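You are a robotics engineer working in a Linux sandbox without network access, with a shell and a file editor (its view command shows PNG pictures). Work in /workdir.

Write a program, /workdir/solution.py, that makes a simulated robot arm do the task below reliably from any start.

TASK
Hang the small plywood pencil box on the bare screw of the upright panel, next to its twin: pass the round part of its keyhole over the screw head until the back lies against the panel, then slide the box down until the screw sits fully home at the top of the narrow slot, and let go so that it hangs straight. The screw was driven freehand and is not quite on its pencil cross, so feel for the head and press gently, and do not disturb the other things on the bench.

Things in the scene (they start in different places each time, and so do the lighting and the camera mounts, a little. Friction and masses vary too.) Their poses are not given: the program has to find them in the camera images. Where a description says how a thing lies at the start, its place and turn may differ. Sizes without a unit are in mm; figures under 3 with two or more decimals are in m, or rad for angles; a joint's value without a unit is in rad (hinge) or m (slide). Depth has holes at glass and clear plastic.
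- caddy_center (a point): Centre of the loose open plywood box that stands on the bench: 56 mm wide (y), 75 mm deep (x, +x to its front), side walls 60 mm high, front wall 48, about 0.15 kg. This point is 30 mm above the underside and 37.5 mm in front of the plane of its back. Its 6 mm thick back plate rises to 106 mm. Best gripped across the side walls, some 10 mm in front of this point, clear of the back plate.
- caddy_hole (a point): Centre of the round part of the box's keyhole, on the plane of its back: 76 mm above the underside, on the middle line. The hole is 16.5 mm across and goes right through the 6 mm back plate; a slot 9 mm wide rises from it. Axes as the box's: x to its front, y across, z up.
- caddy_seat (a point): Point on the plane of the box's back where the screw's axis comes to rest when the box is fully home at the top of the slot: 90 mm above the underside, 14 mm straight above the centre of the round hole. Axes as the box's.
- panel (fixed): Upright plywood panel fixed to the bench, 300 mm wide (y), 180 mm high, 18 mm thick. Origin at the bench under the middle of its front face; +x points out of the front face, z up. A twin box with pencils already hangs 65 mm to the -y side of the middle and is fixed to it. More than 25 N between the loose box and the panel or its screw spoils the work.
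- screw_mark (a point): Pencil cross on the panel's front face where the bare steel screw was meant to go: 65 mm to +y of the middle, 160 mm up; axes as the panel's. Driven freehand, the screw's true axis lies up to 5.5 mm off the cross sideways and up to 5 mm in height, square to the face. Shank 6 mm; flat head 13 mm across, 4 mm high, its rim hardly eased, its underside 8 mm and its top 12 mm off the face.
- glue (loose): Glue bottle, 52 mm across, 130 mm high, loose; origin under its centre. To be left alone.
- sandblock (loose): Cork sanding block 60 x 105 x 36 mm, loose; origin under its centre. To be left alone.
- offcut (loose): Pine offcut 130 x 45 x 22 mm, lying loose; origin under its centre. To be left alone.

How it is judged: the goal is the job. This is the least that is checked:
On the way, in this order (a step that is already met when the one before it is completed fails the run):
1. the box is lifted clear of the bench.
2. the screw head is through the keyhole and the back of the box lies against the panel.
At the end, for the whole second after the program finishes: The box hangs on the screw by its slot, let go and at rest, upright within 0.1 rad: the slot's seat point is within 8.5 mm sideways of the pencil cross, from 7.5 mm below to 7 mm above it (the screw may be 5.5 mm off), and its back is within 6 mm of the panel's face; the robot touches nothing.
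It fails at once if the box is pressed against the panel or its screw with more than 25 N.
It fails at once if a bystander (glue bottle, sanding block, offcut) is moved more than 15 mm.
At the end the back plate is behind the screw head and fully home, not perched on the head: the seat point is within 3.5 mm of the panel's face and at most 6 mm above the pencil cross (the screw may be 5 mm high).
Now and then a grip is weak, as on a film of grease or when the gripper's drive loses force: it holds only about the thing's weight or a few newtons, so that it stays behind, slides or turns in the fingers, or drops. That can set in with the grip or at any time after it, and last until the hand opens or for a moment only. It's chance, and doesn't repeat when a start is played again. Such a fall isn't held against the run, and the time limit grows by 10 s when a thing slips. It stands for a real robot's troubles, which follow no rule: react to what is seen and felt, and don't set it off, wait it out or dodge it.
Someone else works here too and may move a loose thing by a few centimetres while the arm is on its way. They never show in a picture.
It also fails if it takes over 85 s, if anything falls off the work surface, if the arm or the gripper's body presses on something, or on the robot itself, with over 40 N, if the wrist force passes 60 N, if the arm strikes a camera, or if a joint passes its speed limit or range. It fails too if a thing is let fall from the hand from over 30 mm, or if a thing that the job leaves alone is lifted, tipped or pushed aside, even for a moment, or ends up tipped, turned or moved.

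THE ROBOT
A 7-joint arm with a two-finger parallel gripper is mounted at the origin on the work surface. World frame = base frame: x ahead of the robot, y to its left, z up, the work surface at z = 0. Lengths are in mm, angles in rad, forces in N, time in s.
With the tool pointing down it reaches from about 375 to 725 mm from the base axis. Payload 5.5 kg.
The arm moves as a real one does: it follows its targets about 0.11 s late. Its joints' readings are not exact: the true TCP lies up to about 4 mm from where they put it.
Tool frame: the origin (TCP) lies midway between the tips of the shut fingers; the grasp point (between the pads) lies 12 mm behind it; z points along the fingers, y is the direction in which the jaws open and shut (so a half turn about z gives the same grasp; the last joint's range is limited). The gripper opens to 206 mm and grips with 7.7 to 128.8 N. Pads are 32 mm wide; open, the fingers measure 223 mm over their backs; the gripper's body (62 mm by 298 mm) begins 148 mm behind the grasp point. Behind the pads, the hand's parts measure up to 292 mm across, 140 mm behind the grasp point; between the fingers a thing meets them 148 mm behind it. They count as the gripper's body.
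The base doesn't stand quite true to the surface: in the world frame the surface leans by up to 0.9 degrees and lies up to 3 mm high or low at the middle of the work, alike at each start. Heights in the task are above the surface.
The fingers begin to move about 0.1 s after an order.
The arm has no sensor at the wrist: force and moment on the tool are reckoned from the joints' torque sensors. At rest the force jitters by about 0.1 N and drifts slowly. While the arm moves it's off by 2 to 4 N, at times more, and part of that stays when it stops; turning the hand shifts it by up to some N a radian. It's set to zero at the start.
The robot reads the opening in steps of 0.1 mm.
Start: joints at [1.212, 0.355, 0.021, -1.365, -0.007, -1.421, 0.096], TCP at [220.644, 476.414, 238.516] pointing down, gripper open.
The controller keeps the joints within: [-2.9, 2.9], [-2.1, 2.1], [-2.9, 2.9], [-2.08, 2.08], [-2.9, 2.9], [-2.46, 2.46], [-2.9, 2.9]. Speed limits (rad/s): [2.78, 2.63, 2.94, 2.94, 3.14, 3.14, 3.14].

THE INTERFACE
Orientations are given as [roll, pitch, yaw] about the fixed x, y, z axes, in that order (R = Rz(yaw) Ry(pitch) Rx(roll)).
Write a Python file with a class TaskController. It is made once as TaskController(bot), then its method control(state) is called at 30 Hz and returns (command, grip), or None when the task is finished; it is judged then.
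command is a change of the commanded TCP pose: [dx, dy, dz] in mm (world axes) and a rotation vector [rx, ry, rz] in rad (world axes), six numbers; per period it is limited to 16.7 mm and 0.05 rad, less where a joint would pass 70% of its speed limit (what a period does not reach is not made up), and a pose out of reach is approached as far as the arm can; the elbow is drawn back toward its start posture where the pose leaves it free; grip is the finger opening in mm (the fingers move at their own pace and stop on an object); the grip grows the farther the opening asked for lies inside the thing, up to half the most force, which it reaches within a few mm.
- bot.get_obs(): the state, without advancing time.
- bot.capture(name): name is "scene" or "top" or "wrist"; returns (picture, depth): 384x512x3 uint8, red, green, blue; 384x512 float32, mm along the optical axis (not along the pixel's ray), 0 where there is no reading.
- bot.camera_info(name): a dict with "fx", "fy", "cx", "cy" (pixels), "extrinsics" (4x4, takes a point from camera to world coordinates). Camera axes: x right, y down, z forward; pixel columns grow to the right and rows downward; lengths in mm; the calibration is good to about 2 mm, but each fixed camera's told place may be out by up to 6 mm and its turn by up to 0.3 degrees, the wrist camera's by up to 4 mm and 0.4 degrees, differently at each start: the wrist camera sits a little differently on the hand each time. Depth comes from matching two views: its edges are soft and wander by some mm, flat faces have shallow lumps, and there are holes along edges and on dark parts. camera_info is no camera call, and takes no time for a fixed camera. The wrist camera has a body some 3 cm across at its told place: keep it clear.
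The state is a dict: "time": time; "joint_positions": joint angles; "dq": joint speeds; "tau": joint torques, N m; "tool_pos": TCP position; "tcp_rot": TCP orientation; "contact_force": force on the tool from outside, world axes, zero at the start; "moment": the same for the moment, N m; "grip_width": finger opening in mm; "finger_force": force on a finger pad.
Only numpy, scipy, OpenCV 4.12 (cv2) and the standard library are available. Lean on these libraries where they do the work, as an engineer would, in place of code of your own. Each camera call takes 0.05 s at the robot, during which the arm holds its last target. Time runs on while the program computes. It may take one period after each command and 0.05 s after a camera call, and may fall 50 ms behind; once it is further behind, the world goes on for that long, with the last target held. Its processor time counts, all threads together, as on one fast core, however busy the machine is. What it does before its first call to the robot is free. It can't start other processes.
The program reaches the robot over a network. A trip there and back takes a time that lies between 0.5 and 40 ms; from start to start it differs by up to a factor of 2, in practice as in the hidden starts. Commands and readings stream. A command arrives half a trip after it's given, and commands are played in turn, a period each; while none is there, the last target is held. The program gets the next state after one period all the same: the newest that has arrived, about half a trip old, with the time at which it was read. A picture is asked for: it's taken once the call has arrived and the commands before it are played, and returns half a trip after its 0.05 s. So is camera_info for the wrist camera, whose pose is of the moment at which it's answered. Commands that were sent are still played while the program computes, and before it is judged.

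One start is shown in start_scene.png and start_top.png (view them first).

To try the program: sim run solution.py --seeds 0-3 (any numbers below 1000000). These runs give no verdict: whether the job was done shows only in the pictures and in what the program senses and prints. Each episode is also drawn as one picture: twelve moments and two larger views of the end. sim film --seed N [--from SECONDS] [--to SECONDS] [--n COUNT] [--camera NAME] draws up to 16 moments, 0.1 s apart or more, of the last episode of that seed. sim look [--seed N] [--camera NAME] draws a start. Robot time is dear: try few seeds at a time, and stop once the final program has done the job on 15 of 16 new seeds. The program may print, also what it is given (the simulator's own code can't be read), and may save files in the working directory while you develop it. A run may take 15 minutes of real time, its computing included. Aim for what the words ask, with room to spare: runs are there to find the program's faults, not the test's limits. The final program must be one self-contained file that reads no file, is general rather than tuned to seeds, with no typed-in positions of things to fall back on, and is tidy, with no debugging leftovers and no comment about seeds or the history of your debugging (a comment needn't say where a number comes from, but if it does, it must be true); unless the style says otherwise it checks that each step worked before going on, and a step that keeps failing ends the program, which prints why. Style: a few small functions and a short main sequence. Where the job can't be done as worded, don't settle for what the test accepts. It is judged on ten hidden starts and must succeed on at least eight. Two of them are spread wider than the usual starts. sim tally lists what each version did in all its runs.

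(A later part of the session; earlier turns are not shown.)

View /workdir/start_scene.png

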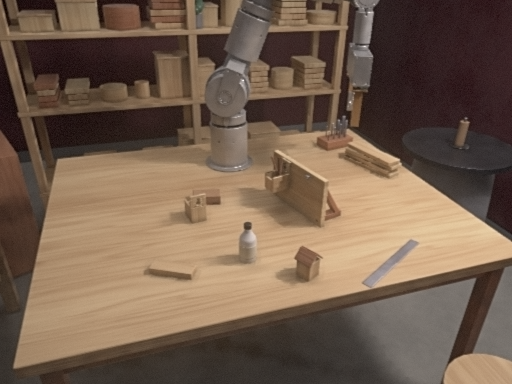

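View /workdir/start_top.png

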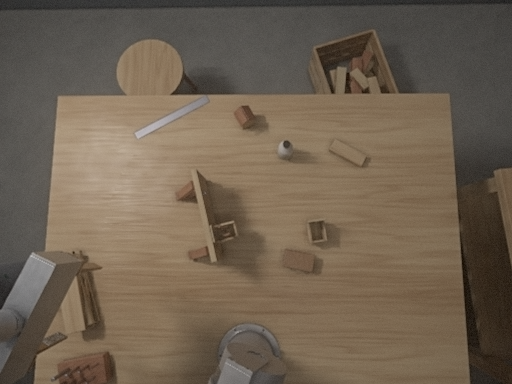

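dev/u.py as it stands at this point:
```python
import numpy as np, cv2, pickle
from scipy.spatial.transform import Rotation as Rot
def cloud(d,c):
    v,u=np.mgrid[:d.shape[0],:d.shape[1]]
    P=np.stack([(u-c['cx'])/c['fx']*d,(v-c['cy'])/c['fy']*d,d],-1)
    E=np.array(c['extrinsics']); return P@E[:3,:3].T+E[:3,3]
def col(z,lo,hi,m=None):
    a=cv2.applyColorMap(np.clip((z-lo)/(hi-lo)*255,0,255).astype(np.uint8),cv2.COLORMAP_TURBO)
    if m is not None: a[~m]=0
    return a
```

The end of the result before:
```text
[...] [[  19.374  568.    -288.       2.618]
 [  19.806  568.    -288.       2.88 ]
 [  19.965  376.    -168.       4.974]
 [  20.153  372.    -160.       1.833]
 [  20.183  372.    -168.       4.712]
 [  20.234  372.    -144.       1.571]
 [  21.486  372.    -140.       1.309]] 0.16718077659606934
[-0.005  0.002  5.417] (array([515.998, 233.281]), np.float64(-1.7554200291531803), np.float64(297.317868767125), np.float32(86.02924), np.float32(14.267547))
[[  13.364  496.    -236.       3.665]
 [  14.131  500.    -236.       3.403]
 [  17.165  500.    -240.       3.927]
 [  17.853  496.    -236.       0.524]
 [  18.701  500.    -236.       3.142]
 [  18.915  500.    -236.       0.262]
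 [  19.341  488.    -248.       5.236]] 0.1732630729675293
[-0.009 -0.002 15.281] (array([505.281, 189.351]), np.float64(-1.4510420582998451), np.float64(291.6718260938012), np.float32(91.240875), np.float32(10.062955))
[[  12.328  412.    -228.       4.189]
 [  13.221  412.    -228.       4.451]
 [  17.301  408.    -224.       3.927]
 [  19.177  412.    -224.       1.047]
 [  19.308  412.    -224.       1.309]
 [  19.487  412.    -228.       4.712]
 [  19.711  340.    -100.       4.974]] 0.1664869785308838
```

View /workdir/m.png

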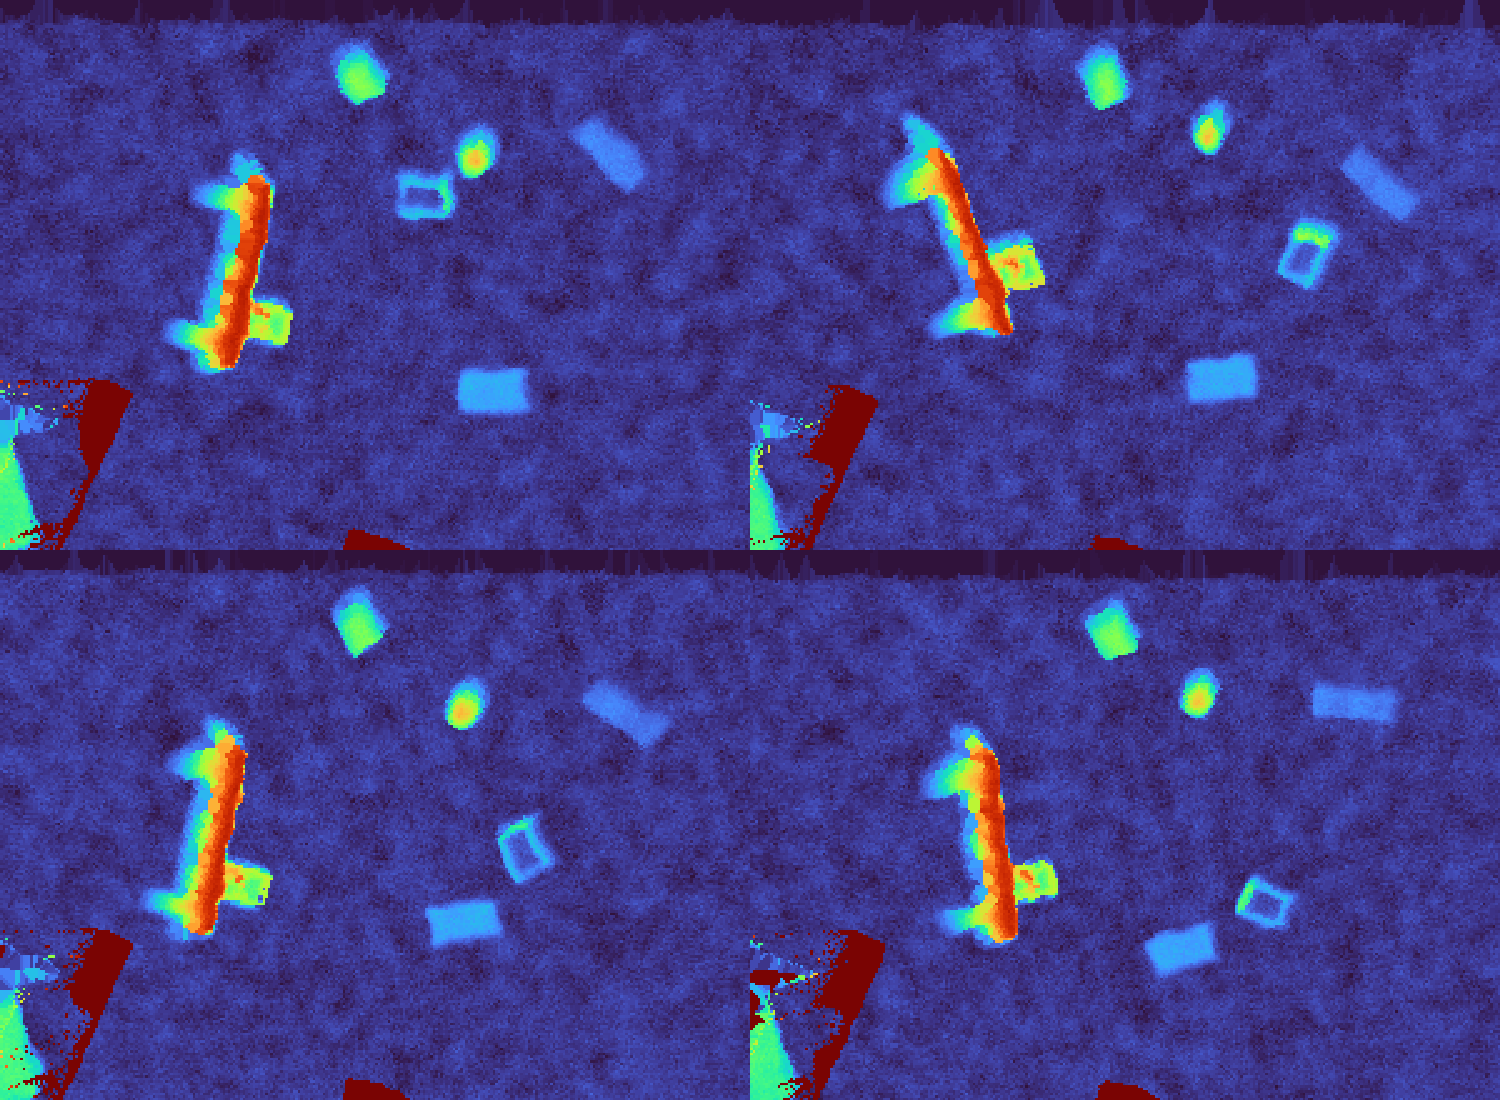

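```bash
cd /workdir; cat dev/coarse.py > dev/base.py; cat >> dev/base.py <<'E'
import pickle,os
def pose(p,R): T=np.eye(4); T[:3,:3]=R; T[:3,3]=p; return T
def Rz(a): return Rot.from_euler('z',a).as_matrix()
def down(yaw,tilt=0): return Rot.from_euler('xyz',[np.pi,-tilt,yaw]).as_matrix()
class Base:
    def __init__(s,bot): s.bot=bot; s.g=None; s.grip=206; s.log=[]; s.shots=[]
    def control(s,st):
        s.st=st; s.T=pose(st['tool_pos'],Rot.from_euler('xyz',st['tcp_rot']).as_matrix())
        if s.g is None: s.C=s.T.copy(); s.g=s.main()
        try: tgt=next(s.g)
        except StopIteration:
            k=0
            while os.path.exists(f'dev/{s.name}_{k}.pkl'): k+=1
            pickle.dump((s.shots,s.log),open(f'dev/{s.name}_{k}.pkl','wb')); print('saved',k); return None
        d=np.r_[tgt[:3,3]-s.C[:3,3],Rot.from_matrix(tgt[:3,:3]@s.C[:3,:3].T).as_rotvec()]
        s.C=tgt.copy(); s.log.append((st,s.C))
        return d,s.grip
    def wait(s,t):
        for _ in range(round(t*30)): yield s.C
    def move(s,p,R=None,v=300,w=1.0):
        A=s.C.copy(); R=A[:3,:3] if R is None else R; p=np.array(p,float)
        r=Rot.from_matrix(R@A[:3,:3].T).as_rotvec()
        n=int(30*max(np.linalg.norm(p-A[:3,3])/v*1.57,np.linalg.norm(r)/w*1.57,.4))
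        for i in range(1,n+1):
            u=.5-.5*np.cos(np.pi*i/n); yield pose(A[:3,3]+u*(p-A[:3,3]),Rot.from_rotvec(r*u).as_matrix()@A[:3,:3])
    def shot(s,tag,n='wrist'):
        x=s.bot.capture(n); c=s.bot.camera_info(n); s.shots.append(dict(tag=tag,im=x[0],d=x[1],c=c,st=s.st,T=s.T,C=s.C))
        print(tag,round(s.st['time'],2),(s.T[:3,3]-s.C[:3,3]).round(2),s.st['joint_positions'].round(2),s.st['contact_force'].round(1))
        return x[0],x[1],c
E
cat dev/base.py > dev/probe1.py; cat >> dev/probe1.py <<'E'
class TaskController(Base):
    name='p1'
    def main(s):
        im,d,c=s.shot('top','top'); P=cloud(d,c)[d>0]; H=hmap(P,bench(P)); o,a=findpanel(H)[:2]; b=findbox(H)[0]
        print(o,a,b)
        W=lambda x,y,z: np.r_[o,0]+Rz(a)@[x,y,z]
        s.grip=100
        yield from s.move(s.C[:3,3]+[0,0,30])
        yield from s.move(W(60,30,260),down(a+np.pi)); yield from s.wait(.4); s.shot('high')
        yield from s.move(W(130,65,150),down(a+np.pi,.5)); 
        yield from s.move(W(110,65,80),down(a+np.pi,.5)); yield from s.wait(.4); s.shot('tilt.5')
        yield from s.move(W(90,65,110),down(a+np.pi,.7)); yield from s.wait(.4); s.shot('tilt.7')
        yield from s.move(W(90,65,110),down(a+np.pi,0)); yield from s.wait(.4); s.shot('tilt0')
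        yield from s.move(W(60,65,110),down(a+np.pi,0)); yield from s.wait(.4); s.shot('tilt0b')
        yield from s.move(W(110,65,180))
        yaw=(b[3]+np.pi/2)%np.pi-np.pi/2
        yield from s.move([b[1],b[2],180],down(0)); 
        yield from s.move([b[1],b[2],180],down(yaw)); yield from s.wait(.4); s.shot('box180')
        yield from s.move(np.r_[b[1],b[2],140]-Rz(yaw)@[60,0,0]); yield from s.wait(.4); s.shot('box140c')
        yield from s.move([b[1],b[2],130]); yield from s.wait(.4); s.shot('box130')
E
sim run dev/probe1.py --seeds 2-3
```

```text
seed 2: ran (15.25 s, 0.2 s of it while the program computed)
  peaks (forces smoothed over 0.04 s; joint_speed as a share of its limit): {'wrist_N': 4.68, 'joint_speed': 0.52}; upsets: ['caddy was moved 19 mm at 10.4 s']
  printed:
    top 0.0 [0. 0. 0.] [ 1.21  0.36  0.02 -1.37 -0.01 -1.42  0.1 ] [0. 0. 0.]
    [515.99825987 233.28119988] -1.7554200291531803 (np.float32(13.363863), np.float64(496.0), np.float64(-236.0), np.float64(3.665191429188092))
    high 3.33 [0.65 1.73 0.2 ] [ 0.4   0.44 -0.02 -1.18  0.01 -1.52 -1.  ] [ 0.2 -0.9  0.1]
    tilt.5 4.97 [-1.46  3.16 -0.53] [-0.17  0.55  0.05 -1.61  0.56 -1.03 -1.82] [ 0.5 -1.3  0.1]
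    tilt.7 5.84 [ 2.05 -1.33  1.47] [-0.35  0.56  0.14 -1.62  0.71 -1.12 -1.99] [ 0.  -1.5  1. ]
    tilt0 7.38 [-1.2  0.4 -1.6] [ 0.32  0.56 -0.01 -1.42  0.01 -1.17 -1.08] [-1.   1.5  0.3]
    tilt0b 8.25 [0.92 2.19 0.86] [ 0.35  0.58  0.01 -1.38 -0.01 -1.19 -1.02] [ 0.5 -0.9  0.8]
    box180 12.12 [0.   0.91 0.18] [-0.32  0.46 -0.07 -1.38  0.03 -1.3  -0.91] [ 0.6 -1.1 -0.1]
    box140c 13.0 [ 0.58 -1.29  1.08] [-0.39  0.43 -0.09 -1.55  0.04 -1.17 -1.01] [-1.9 -2.   0.1]
    box130 13.88 [1.16 0.66 0.23] [-0.33  0.49 -0.04 -1.48  0.02 -1.18 -0.9 ] [ 1.  -1.2 -0.5]
    saved 0
seed 3: ran (16.73 s, 0.21 s of it while the program computed)
  peaks (forces smoothed over 0.04 s; joint_speed as a share of its limit): {'wrist_N': 4.46, 'joint_speed': 0.45}; upsets: ['caddy was moved 25 mm at 10.0 s']
  printed:
    top 0.0 [0. 0. 0.] [ 1.21  0.36  0.02 -1.37 -0.01 -1.42  0.1 ] [0. 0. 0.]
    [505.28137767 189.35114071] -1.4510420582998451 (np.float32(12.327596), np.float64(412.0), np.float64(-228.0), np.float64(4.1887902047863905))
    high 3.5 [0.44 1.5  0.51] [ 0.33  0.43 -0.01 -1.19  0.   -1.52 -1.37] [-1.  -1.5 -1.2]
    tilt.5 5.14 [-0.11  4.48  0.92] [-0.24  0.7   0.15 -1.32  0.41 -1.28 -1.96] [-1.2  0.  -0.8]
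    tilt.7 6.02 [ 1.78 -1.27  0.34] [-0.39  0.74  0.25 -1.27  0.5  -1.39 -2.03] [ 0.6 -0.8 -0.9]
    tilt0 7.56 [-0.84  0.65  0.43] [ 0.24  0.57  0.04 -1.39 -0.02 -1.18 -1.41] [-0.9 -0.4 -1.7]
    tilt0b 8.43 [0.96 1.65 0.45] [ 0.29  0.57  0.04 -1.38 -0.02 -1.19 -1.36] [-0.8 -2.1 -1.9]
    box180 13.61 [0.21 0.48 0.47] [-0.35  0.29 -0.07 -1.62  0.02 -1.23 -1.47] [-0.4  0.  -2.4]
    box140c 14.48 [-1.54 -0.01  0.21] [-0.47  0.34 -0.09 -1.68  0.03 -1.12 -1.61] [-0.3 -0.1 -1.2]
    box130 15.36 [1.55 0.97 0.69] [-0.35  0.34 -0.07 -1.71  0.03 -1.09 -1.48] [-0.5 -1.4 -1.2]
    saved 1
seed 2 drawn, picture: /workdir/pics/film_6_2.png
seed 3 drawn, picture: /workdir/pics/film_6_3.png
2 run
```

```bash
cd /workdir; cat > dev/show.py <<'E'
import sys; sys.path.insert(0,'dev')
from u import *
sh,log=pickle.load(open(sys.argv[1],'rb'))
ims=[]
for s in sh:
    if len(sys.argv)>2 and s['tag'] not in sys.argv[2:]: continue
    if s['tag']=='top': continue
    P=cloud(s['d'],s['c']); a=np.hstack([s['im'][:270,:,::-1],col(P[:270,:,2],-10,200,s['d'][:270]>0)]).copy()
    cv2.putText(a,s['tag'],(5,15),0,.5,(255,255,255)); ims.append(a)
if len(ims)%2: ims.append(ims[0]*0)
cv2.imwrite('m.png',np.vstack([np.hstack(ims[i:i+2]) for i in range(0,len(ims),2)]))
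E
python3 dev/show.py dev/p1_0.pkl
python3 -c "
import sys; sys.path.insert(0,'dev')
from u import *
np.set_printoptions(precision=2,suppress=True,linewidth=200)
sh,log=pickle.load(open('dev/p1_0.pkl','rb'))
for st,C in log[110:190]: print(round(st['time'],2),C[:3,3],st['tool_pos'],st['tool_pos']-C[:3,3],st['contact_force'])
"
```

View /workdir/m.png

```text
4.0 [554.46  99.03 158.01] [544.13 115.01 184.  ] [-10.33  15.98  25.99] [ 0.61 -1.33  0.65]
4.03 [555.14  96.67 154.55] [545.59 108.57 177.89] [-9.55 11.9  23.34] [ 0.94 -2.96 -0.45]
4.07 [555.63  94.95 152.04] [547.   102.89 171.95] [-8.63  7.94 19.91] [ 1.07 -2.36  0.28]
4.1 [555.93  93.91 150.51] [548.31  98.   166.36] [-7.61  4.1  15.85] [ 1.   -2.92 -0.33]
4.13 [556.03  93.56 150.  ] [549.45  93.89 161.26] [-6.58  0.33 11.26] [-0.15 -3.14 -0.44]
4.17 [556.09  93.89 148.81] [550.38  90.52 156.85] [-5.71 -3.37  8.05] [-0.89 -3.04 -0.93]
4.2 [556.27  94.87 145.31] [551.08  87.87 153.27] [-5.2  -7.01  7.96] [-1.06 -2.41 -0.75]
4.23 [556.57  96.44 139.75] [551.61  85.99 150.64] [ -4.96 -10.45  10.89] [-0.72 -2.35 -0.63]
4.27 [556.95  98.47 132.5 ] [552.34  84.98 148.81] [ -4.6  -13.5   16.31] [-0.79 -3.21  0.09]
4.3 [557.39 100.84 124.06] [553.84  85.18 147.33] [ -3.55 -15.66  23.27] [-0.85 -3.44  1.87]
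4.33 [557.86 103.39 115.  ] [556.18  86.51 145.48] [ -1.69 -16.87  30.48] [ 0.66 -1.96  3.12]
4.37 [558.34 105.93 105.94] [558.8   88.56 142.5 ] [  0.46 -17.37  36.56] [ 1.31 -1.6   4.8 ]
4.4 [558.78 108.3   97.5 ] [560.95  91.18 137.85] [  2.17 -17.12  40.35] [ 2.9  -1.39  5.58]
4.43 [559.16 110.34  90.25] [562.25  94.27 131.41] [  3.09 -16.07  41.16] [ 1.65 -0.62  4.96]
4.47 [559.45 111.9   84.69] [562.62  97.64 123.44] [  3.16 -14.26  38.75] [ 1.87 -0.22  3.34]
4.5 [559.64 112.88  81.19] [562.12 101.14 114.53] [  2.48 -11.74  33.34] [0.7  1.08 1.67]
4.53 [559.7  113.22  80.  ] [560.93 104.52 105.4 ] [ 1.23 -8.69 25.4 ] [ 0.06 -0.02  1.55]
4.57 [559.7  113.22  80.  ] [559.27 107.61  96.81] [-0.43 -5.61 16.81] [ 1.32  0.91 -0.39]
4.6 [559.7  113.22  80.  ] [557.43 110.21  89.51] [-2.27 -3.01  9.51] [ 0.89  0.52 -2.2 ]
4.63 [559.7  113.22  80.  ] [555.73 112.16  84.04] [-3.97 -1.06  4.04] [ 0.18  0.57 -2.75]
4.67 [559.7  113.22  80.  ] [554.68 113.41  80.67] [-5.02  0.19  0.67] [-0.48  0.32 -2.73]
4.7 [559.7  113.22  80.  ] [554.65 114.04  79.18] [-5.05  0.82 -0.82] [-0.45 -1.07 -1.65]
4.73 [559.7  113.22  80.  ] [555.32 114.33  78.97] [-4.38  1.11 -1.03] [ 0.62 -1.29  0.86]
4.77 [559.7  113.22  80.  ] [555.87 114.56  78.94] [-3.83  1.34 -1.06] [ 0.27 -1.16  0.17]
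4.8 [559.7  113.22  80.  ] [556.35 114.79  78.96] [-3.35  1.58 -1.04] [ 0.76 -1.21  0.43]
4.83 [559.7  113.22  80.  ] [556.78 115.11  79.02] [-2.92  1.89 -0.98] [ 0.8 -1.4  0.6]
4.87 [559.7  113.22  80.  ] [557.16 115.52  79.08] [-2.54  2.3  -0.92] [ 0.78 -1.15  0.5 ]
4.9 [559.7  113.22  80.  ] [557.51 115.88  79.14] [-2.19  2.67 -0.86] [ 0.8  -1.25  0.21]
4.93 [559.7  113.22  80.  ] [557.87 116.18  79.27] [-1.83  2.96 -0.73] [ 0.58 -1.23  0.22]
4.97 [559.76 113.55  80.51] [558.24 116.38  79.47] [-1.52  2.82 -1.04] [ 0.51 -1.28  0.14]
5.08 [559.95 114.54  82.01] [559.55 116.23  80.36] [-0.4   1.69 -1.65] [ 0.55 -0.7  -0.18]
5.11 [560.24 116.1   84.39] [559.78 116.01  80.58] [-0.46 -0.09 -3.81] [ 0.53 -0.48 -0.29]
5.14 [560.62 118.13  87.5 ] [560.06 115.56  80.8 ] [-0.56 -2.58 -6.7 ] [ 0.22  0.36 -0.2 ]
5.17 [561.06 120.5   91.12] [560.65 114.86  81.15] [-0.41 -5.64 -9.97] [-0.57 -0.69 -0.74]
5.21 [561.54 123.05  95.  ] [561.93 115.05  82.24] [  0.39  -8.   -12.76] [ 0.49 -1.64 -1.11]
5.24 [562.01 125.59  98.88] [562.94 116.74  84.54] [  0.93  -8.85 -14.34] [ 0.23 -1.06 -1.33]
5.28 [562.45 127.96 102.5 ] [563.62 119.36  88.  ] [  1.17  -8.6  -14.5 ] [ 0.17 -0.27 -1.8 ]
5.31 [562.83 130.   105.61] [564.36 122.13  92.32] [  1.53  -7.87 -13.29] [-0.28  0.46 -1.49]
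5.34 [563.13 131.56 107.99] [565.34 124.48  97.02] [  2.21  -7.08 -10.97] [-0.6  -0.06 -0.28]
5.38 [563.31 132.54 109.49] [566.43 126.2  101.54] [ 3.12 -6.34 -7.95] [-1.35  0.54  0.24]
5.41 [563.37 132.88 110.  ] [567.5  127.24 105.51] [ 4.13 -5.64 -4.49] [-0.91  0.04  0.91]
5.44 [563.37 132.88 110.  ] [568.47 127.63 108.68] [ 5.1  -5.25 -1.32] [-1.02  0.02  0.26]
5.47 [563.37 132.88 110.  ] [569.26 127.41 110.88] [ 5.89 -5.47  0.88] [-0.67 -1.12 -0.34]
5.51 [563.37 132.88 110.  ] [569.81 126.74 112.09] [ 6.44 -6.14  2.09] [-0.85 -1.55 -0.28]
5.54 [563.37 132.88 110.  ] [569.93 126.01 112.44] [ 6.56 -6.87  2.44] [-0.92 -1.53 -0.59]
5.58 [563.37 132.88 110.  ] [569.68 125.67 112.34] [ 6.31 -7.21  2.34] [-0.85 -1.39 -0.6 ]
5.61 [563.37 132.88 110.  ] [569.23 125.95 112.12] [ 5.86 -6.93  2.12] [-0.5  -1.21 -0.95]
5.64 [563.37 132.88 110.  ] [568.75 126.44 112.01] [ 5.38 -6.44  2.01] [-0.38 -1.11 -0.16]
5.67 [563.37 132.88 110.  ] [568.25 127.07 111.95] [ 4.88 -5.81  1.95] [ 0.01 -0.79  0.12]
5.71 [563.37 132.88 110.  ] [567.7  127.83 111.88] [ 4.33 -5.05  1.88] [ 0.24 -1.25  0.49]
5.74 [563.37 132.88 110.  ] [567.1  128.72 111.79] [ 3.73 -4.16  1.79] [ 0.36 -1.59  0.55]
5.78 [563.37 132.88 110.  ] [566.49 129.7  111.7 ] [ 3.12 -3.18  1.7 ] [ 0.27 -1.66  0.9 ]
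5.81 [563.37 132.88 110.  ] [565.92 130.66 111.59] [ 2.55 -2.22  1.59] [ 0.07 -1.32  0.86]
5.84 [563.37 132.88 110.  ] [565.42 131.55 111.47] [ 2.05 -1.33  1.47] [ 0.01 -1.47  1.03]
5.94 [563.37 132.88 110.  ] [564.5  133.27 111.14] [1.13 0.4  1.14] [-0.12 -0.95  1.01]
5.97 [563.37 132.88 110.  ] [564.34 133.54 111.05] [0.97 0.66 1.05] [-0.11 -1.08  0.93]
6.01 [563.37 132.88 110.  ] [564.26 133.73 111.01] [0.89 0.85 1.01] [-0.14 -1.83  1.12]
6.04 [563.37 132.88 110.  ] [564.07 134.36 110.98] [0.7  1.48 0.98] [ 0.4  -2.2   1.13]
6.08 [563.37 132.88 110.  ] [563.25 135.32 110.55] [-0.12  2.44  0.55] [ 0.86 -1.99  0.91]
6.11 [563.37 132.88 110.  ] [561.55 136.29 109.62] [-1.82  3.41 -0.38] [ 0.3  -1.13  0.23]
6.14 [563.37 132.88 110.  ] [559.98 136.93 108.42] [-3.39  4.05 -1.58] [ 0.47 -1.64  0.05]
6.17 [563.37 132.88 110.  ] [558.77 137.25 107.21] [-4.6   4.38 -2.79] [ 1.08 -1.36 -0.11]
6.21 [563.37 132.88 110.  ] [557.66 137.39 106.14] [-5.71  4.51 -3.86] [ 0.95 -1.7  -0.34]
6.24 [563.37 132.88 110.  ] [556.55 137.37 105.3 ] [-6.82  4.5  -4.7 ] [ 1.66 -1.85 -0.56]
6.28 [563.37 132.88 110.  ] [555.63 137.22 104.76] [-7.74  4.34 -5.24] [ 1.5  -2.57 -0.84]
6.31 [563.37 132.88 110.  ] [555.01 136.95 104.51] [-8.36  4.07 -5.49] [ 1.87 -2.99 -0.77]
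6.34 [563.37 132.88 110.  ] [554.7  136.66 104.51] [-8.68  3.78 -5.49] [ 1.64 -2.51 -0.69]
6.38 [563.37 132.88 110.  ] [554.61 136.44 104.67] [-8.76  3.56 -5.33] [ 1.1  -2.3  -0.71]
6.41 [563.37 132.88 110.  ] [554.68 136.31 104.95] [-8.69  3.43 -5.05] [ 1.02 -1.91 -0.44]
6.44 [563.37 132.88 110.  ] [554.77 136.32 105.29] [-8.6   3.45 -4.71] [ 0.47 -1.98 -0.04]
6.47 [563.37 132.88 110.  ] [554.85 136.46 105.63] [-8.52  3.58 -4.37] [-0.55 -1.78 -0.95]
6.51 [563.37 132.88 110.  ] [554.87 136.69 105.92] [-8.51  3.81 -4.08] [-0.81 -2.46 -0.3 ]
6.54 [563.37 132.88 110.  ] [555.12 136.96 106.14] [-8.25  4.08 -3.86] [-1.   -1.73  0.01]
6.58 [563.37 132.88 110.  ] [556.15 137.24 106.38] [-7.23  4.36 -3.62] [-1.49 -1.42 -3.04]
6.61 [563.37 132.88 110.  ] [557.9  137.64 107.27] [-5.47  4.77 -2.73] [-0.19 -0.6  -0.8 ]
6.64 [563.37 132.88 110.  ] [559.03 138.25 108.37] [-4.34  5.37 -1.63] [-0.06 -0.05  0.41]
6.67 [563.37 132.88 110.  ] [559.48 138.97 109.37] [-3.89  6.1  -0.63] [-0.19 -0.58  0.  ]
6.71 [563.37 132.88 110.  ] [559.64 139.7  110.12] [-3.73  6.82  0.12] [ 0.41 -0.92 -0.72]
6.74 [563.37 132.88 110.  ] [559.77 140.4  110.55] [-3.6   7.52  0.55] [ 0.93 -0.2  -0.25]
6.78 [563.37 132.88 110.  ] [559.9  141.05 110.68] [-3.47  8.17  0.68] [ 1.06 -0.54 -0.13]
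```

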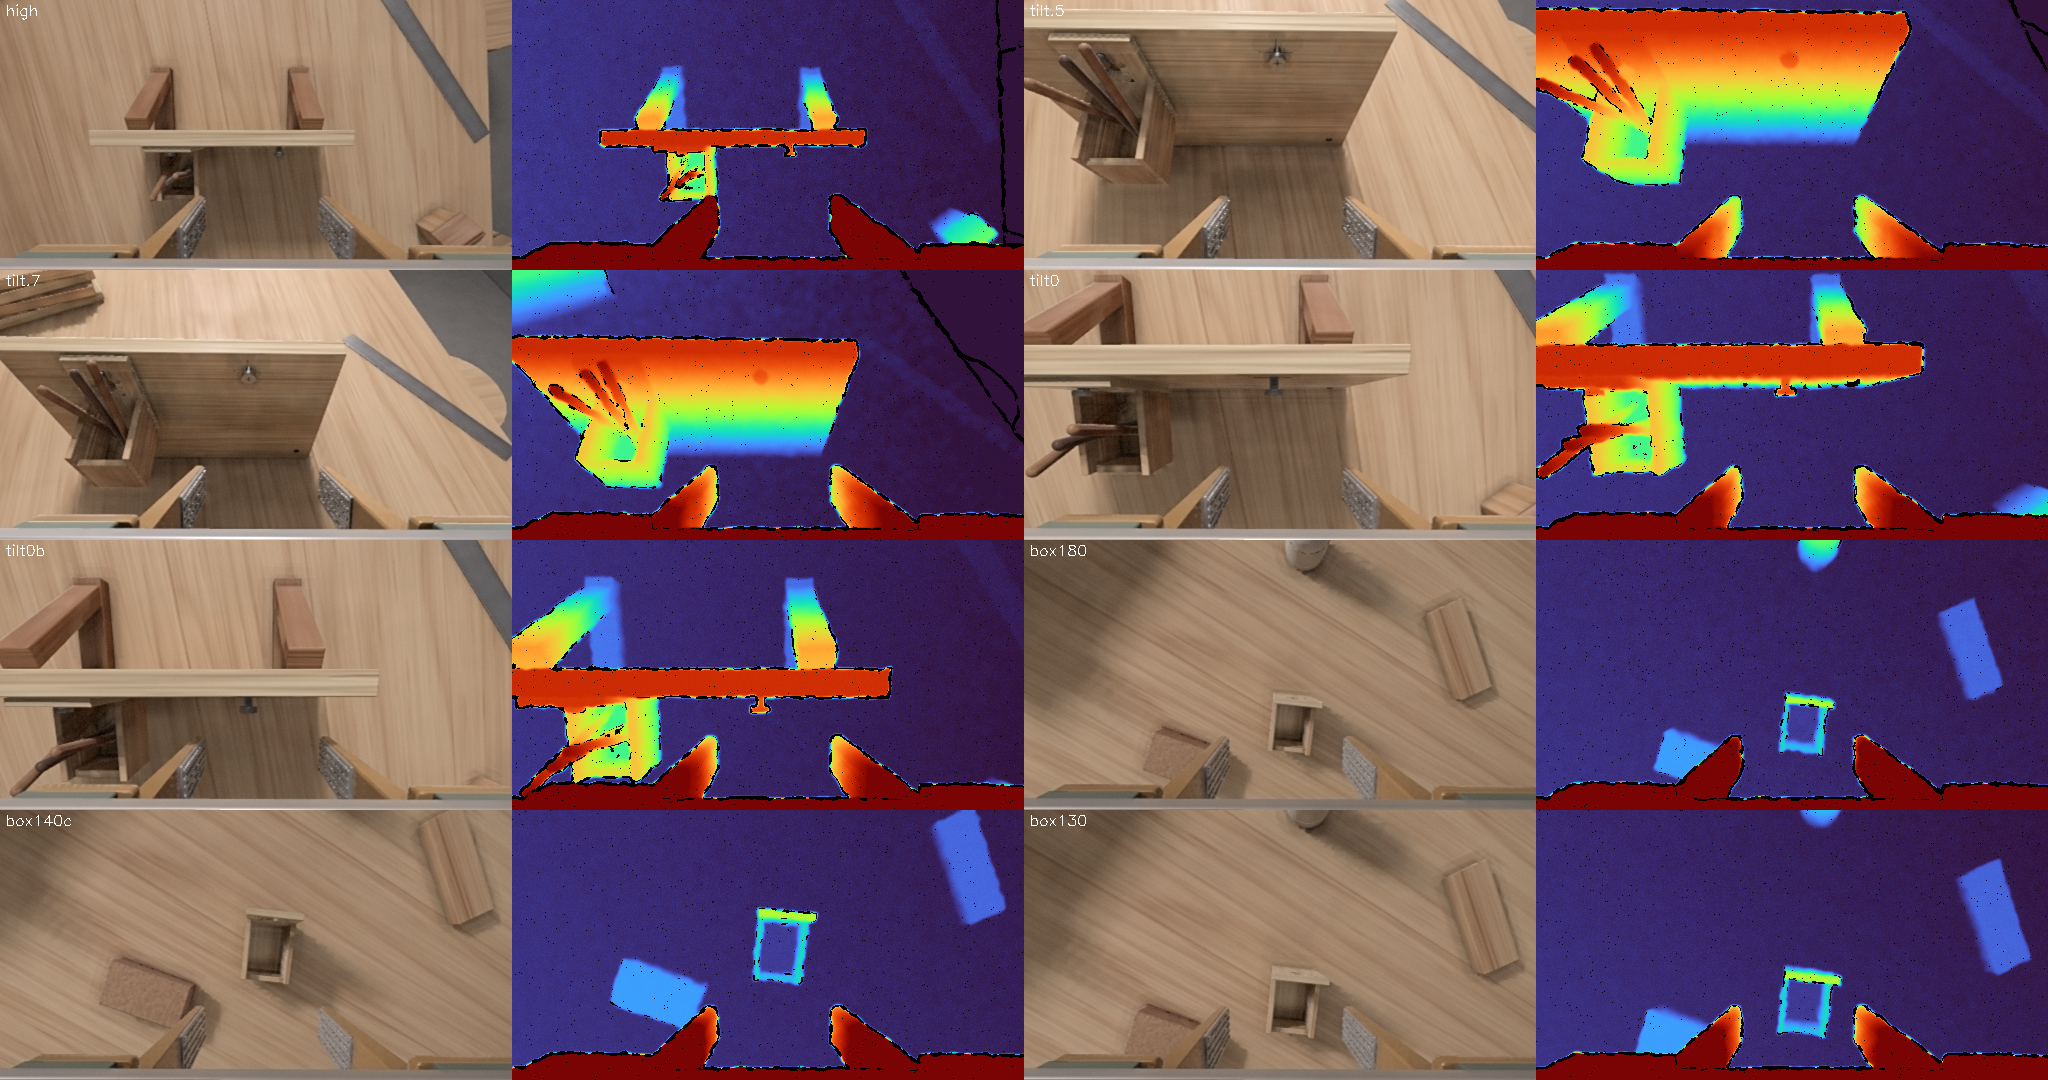

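```bash
cd /workdir; cat > dev/a1.py <<'E'
import sys; sys.path.insert(0,'dev')
from u import *
from scipy.optimize import least_squares
np.set_printoptions(precision=2,suppress=True,linewidth=200)
rows=[]
for k,(o,a) in enumerate([([516,233.3],-1.7554),([505.3,189.35],-1.451)]):
    sh,log=pickle.load(open(f'dev/p1_{k}.pkl','rb'))
    r1=[];r2=[]
    for s in sh[1:6]:
        R=Rot.from_euler('z',a).as_matrix(); P=(cloud(s['d'],s['c'])-np.r_[o,0])@R
        w=np.r_[o,0]+R@[10,65,160]; E=s['c']['extrinsics']; q=E[:3,:3].T@(w-E[:3,3]); u=int(q[0]/q[2]*s['c']['fx']+s['c']['cx']); v=int(q[1]/q[2]*s['c']['fy']+s['c']['cy'])
        sl=np.s_[v-25:v+25,u-25:u+25]
        r1.append(cv2.resize(s['im'][sl][...,::-1],None,fx=7,fy=7,interpolation=0))
        if 'tilt.' in s['tag']:
            m=(abs(P[...,0])<12)&(P[...,1]>-10)&(P[...,1]<130)&(P[...,2]>30)&(P[...,2]<140)&(s['d']>0)
            Q=P[m]; c=np.linalg.lstsq(np.c_[Q[:,1:],np.ones(len(Q))],Q[:,0],rcond=None)[0]
            X=P[...,0]-P[...,1:]@c[:2]-c[2]; print(s['tag'],c*[1000,1000,1],X[m].std())
            r2.append(cv2.resize(col(X,-3,15,s['d']>0)[sl],None,fx=7,fy=7,interpolation=0))
            h=(X>9)&(X<16)&(abs(P[...,1]-65)<20)&(abs(P[...,2]-160)<20); print(' head',P[h].mean(0),h.sum(),np.median(X[h]))
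        else:
            r2.append(cv2.resize(col(P[...,2],145,185,s['d']>0)[sl],None,fx=7,fy=7,interpolation=0))
        m=(abs(P[...,0]+9)<5)&(P[...,1]>20)&(P[...,1]<130)&(abs(P[...,2]-180)<12); print(s['tag'],'top',np.median(P[m][:,2]),P[m][:,2].std())
        m=(abs(P[...,2])<12)&(abs(P[...,0])<250)&(abs(P[...,0])>30)&(abs(P[...,1])<250);Q=P[m]; c=np.linalg.lstsq(np.c_[Q[:,:2],np.ones(len(Q))],Q[:,2],rcond=None)[0]; print('  table',c*[1000,1000,1])
    rows+=[np.hstack(r1),np.hstack(r2)]
cv2.imwrite('m.png',np.vstack(rows))
E
python3 dev/a1.py
```

View /workdir/m.png

```text
high top 174.7465561167222 1.8892349547026128
  table [  0.99 -11.64  -4.03]
tilt.5 [-1.16  2.66  4.38] 0.715221535286334
 head [ 16.09  58.59 159.56] 187 11.59795338216393
tilt.5 top 175.4009768232334 0.8482798746933121
  table [ -4.26 -11.28  -3.46]
tilt.7 [-4.09  6.63  2.33] 0.7142848984235737
 head [ 14.61  56.85 158.21] 132 11.578384800264974
tilt.7 top 174.43101553218477 0.8812938632985446
  table [ -6.31 -14.22  -4.13]
tilt0 top 175.637718752152 1.5150290232003318
  table [  0.18 -12.07  -3.2 ]
tilt0b top 175.0667696015055 1.3645560097424028
  table [  2.09 -13.87  -3.71]
high top 178.6494822759425 2.216615391206233
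  table [ -1.78 -16.4    0.51]
tilt.5 [ 3.38  1.56 -4.37] 0.6938154695680013
 head [  7.65  62.4  159.91] 195 11.771120054265268
tilt.5 top 178.9010580668051 2.9224534518418146
  table [ -2.92 -13.76   0.59]
tilt.7 [-0.33  7.3  -7.04] 0.704743708064282
 head [  5.3   61.56 160.38] 128 11.3559613252855
tilt.7 top 177.35067509685317 3.8256192036027237
  table [ -6.09 -14.39   1.22]
tilt0 top 178.90421987790216 2.121977956719617
  table [ -2.38 -16.63   0.68]
tilt0b top 179.11238304546674 1.7222588391708948
  table [ -1.38 -17.6    0.89]
```

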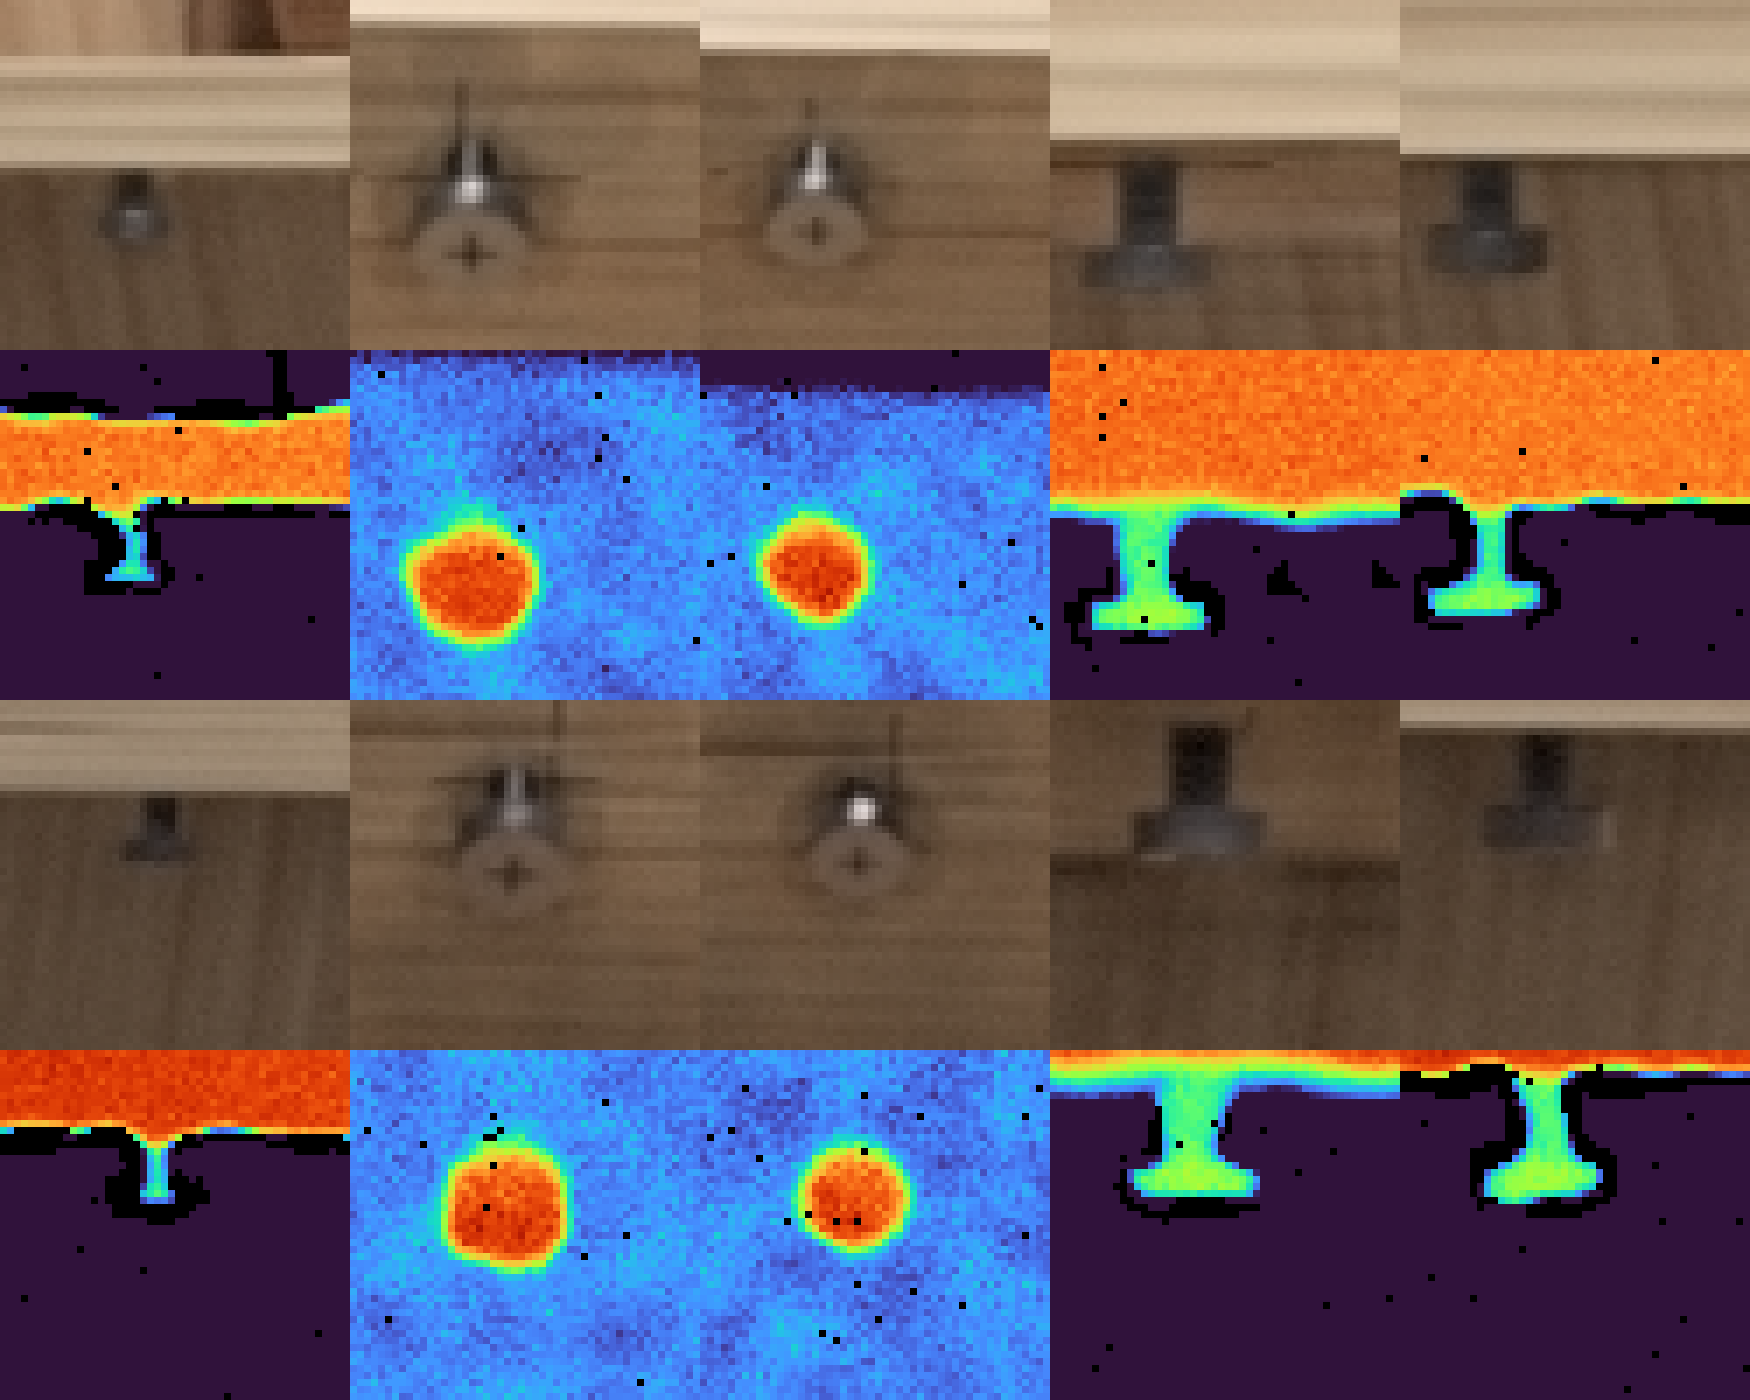

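```bash
cd /workdir; cat > dev/fine.py <<'E'
from scipy.optimize import least_squares
SL=np.array([[0,-28,0,6,28,106],[0,22,0,75,28,60],[0,-28,0,75,-22,60],[69,-28,0,75,28,48],[0,-28,0,75,28,6.]])
MID=(SL[:,:3]+SL[:,3:])/2; HALF=(SL[:,3:]-SL[:,:3])/2
def sdf(Q):
    q=np.abs(Q[:,None]-MID)-HALF
    return (np.linalg.norm(np.maximum(q,0),axis=2)+np.minimum(q.max(2),0)).min(1)
def loc(T,P): return (P-T[:3,3])@T[:3,:3]
def fitbox(P,T,dof,reach=(12,5)):
    for r in reach:
        Q=loc(T,P); Q=Q[(np.abs(Q-[37.5,0,53])<np.array([37.5,28,53])+r).all(1)]; Q=Q[::max(1,len(Q)//1500)]
        def D(x):
            v=np.zeros(6); v[dof]=x; R=Rot.from_rotvec(v[3:]/50).as_matrix(); c=np.array([37.5,0,40]); return pose(v[:3]+c-R@c,R)
        f=least_squares(lambda x:sdf(loc(D(x),Q)),np.zeros(len(dof)),loss='cauchy',f_scale=r/5,max_nfev=15)
        T=T@D(f.x)
    return T,np.mean(abs(f.fun)<2),len(Q)
def onbench(c,x,y,yaw):
    n=np.r_[-c[:2],1]; n/=np.linalg.norm(n); yy=np.cross(n,[np.cos(yaw),np.sin(yaw),0]); yy/=np.linalg.norm(yy)
    return pose([x,y,c@[x,y,1]],np.c_[np.cross(yy,n),yy,n])
def shift(*p): return pose(p,np.eye(3))
def wristbox(d,c,T):
    P=cloud(d,c)[d>0]; P=P[loc(T,P)[:,2]>8]; b=bench(P); H=hmap(P,b); f=findbox(H)[0]
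    B=onbench(b,*f[1:])@shift(-37.5,0,0)
    return fitbox(P[loc(B,P)[:,2]>20],B,[0,1,5]),f
E
cat dev/base.py dev/fine.py > dev/lib.py
python3 -c "
import sys,time; sys.path.insert(0,'dev')
from lib import *
np.set_printoptions(precision=3,suppress=True)
for k in (0,1):
  sh,log=pickle.load(open(f'dev/p1_{k}.pkl','rb'))
  for s in sh[-3:]:
    t=time.time(); (B,q,n),f=wristbox(s['d'],s['c'],s['T']); print(np.array(f),B[:3,3],Rot.from_matrix(B[:3,:3]).as_euler('xyz'),q,n,time.time()-t)
"
for s in 10 11 12 13 14 15 16 17 18 19 20 21; do sim look --seed $s --camera top; done | sed 's/picture: //' > l.txt
python3 -c "
import cv2,numpy as np
a=[cv2.resize(cv2.imread(l.strip())[90:330,120:420],None,fx=1.6,fy=1.6,interpolation=2) for l in open('l.txt')]
cv2.imwrite('m.png',np.vstack([np.hstack(a[i:i+4]) for i in (0,4,8)]))"
```

View /workdir/m.png

```text
[  19.528  500.    -248.       3.403] [ 535.279 -233.599   -4.516] [-0.007 -0.008 -2.741] 0.8510948905109489 1370 0.2334599494934082
[  19.812  372.    -124.       1.833] [ 380.984 -170.579   -2.523] [ 0.008 -0.006  1.739] 0.3760149906308557 1601 0.25687575340270996
[  20.79   692.    -424.       3.927] [ 723.92  -393.133   -7.641] [-0.012 -0.004 -2.197] 0.30260438197602313 2419 0.29950714111328125
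[  18.82  744.   -392.      0.  ] [ 707.917 -386.319   -4.652] [ 0.003  0.016 -0.161] 0.38388625592417064 1055 0.23894596099853516
[ 19.146 332.    -68.      1.833] [ 344.035 -114.311    2.404] [ 0.012 -0.009  1.841] 0.3699043784599899 1987 0.27617788314819336
[  18.811  496.    -356.       2.094] [ 509.236 -386.854   -1.885] [ 0.012 -0.012  2.031] 0.7931034482758621 29 0.18022608757019043
```

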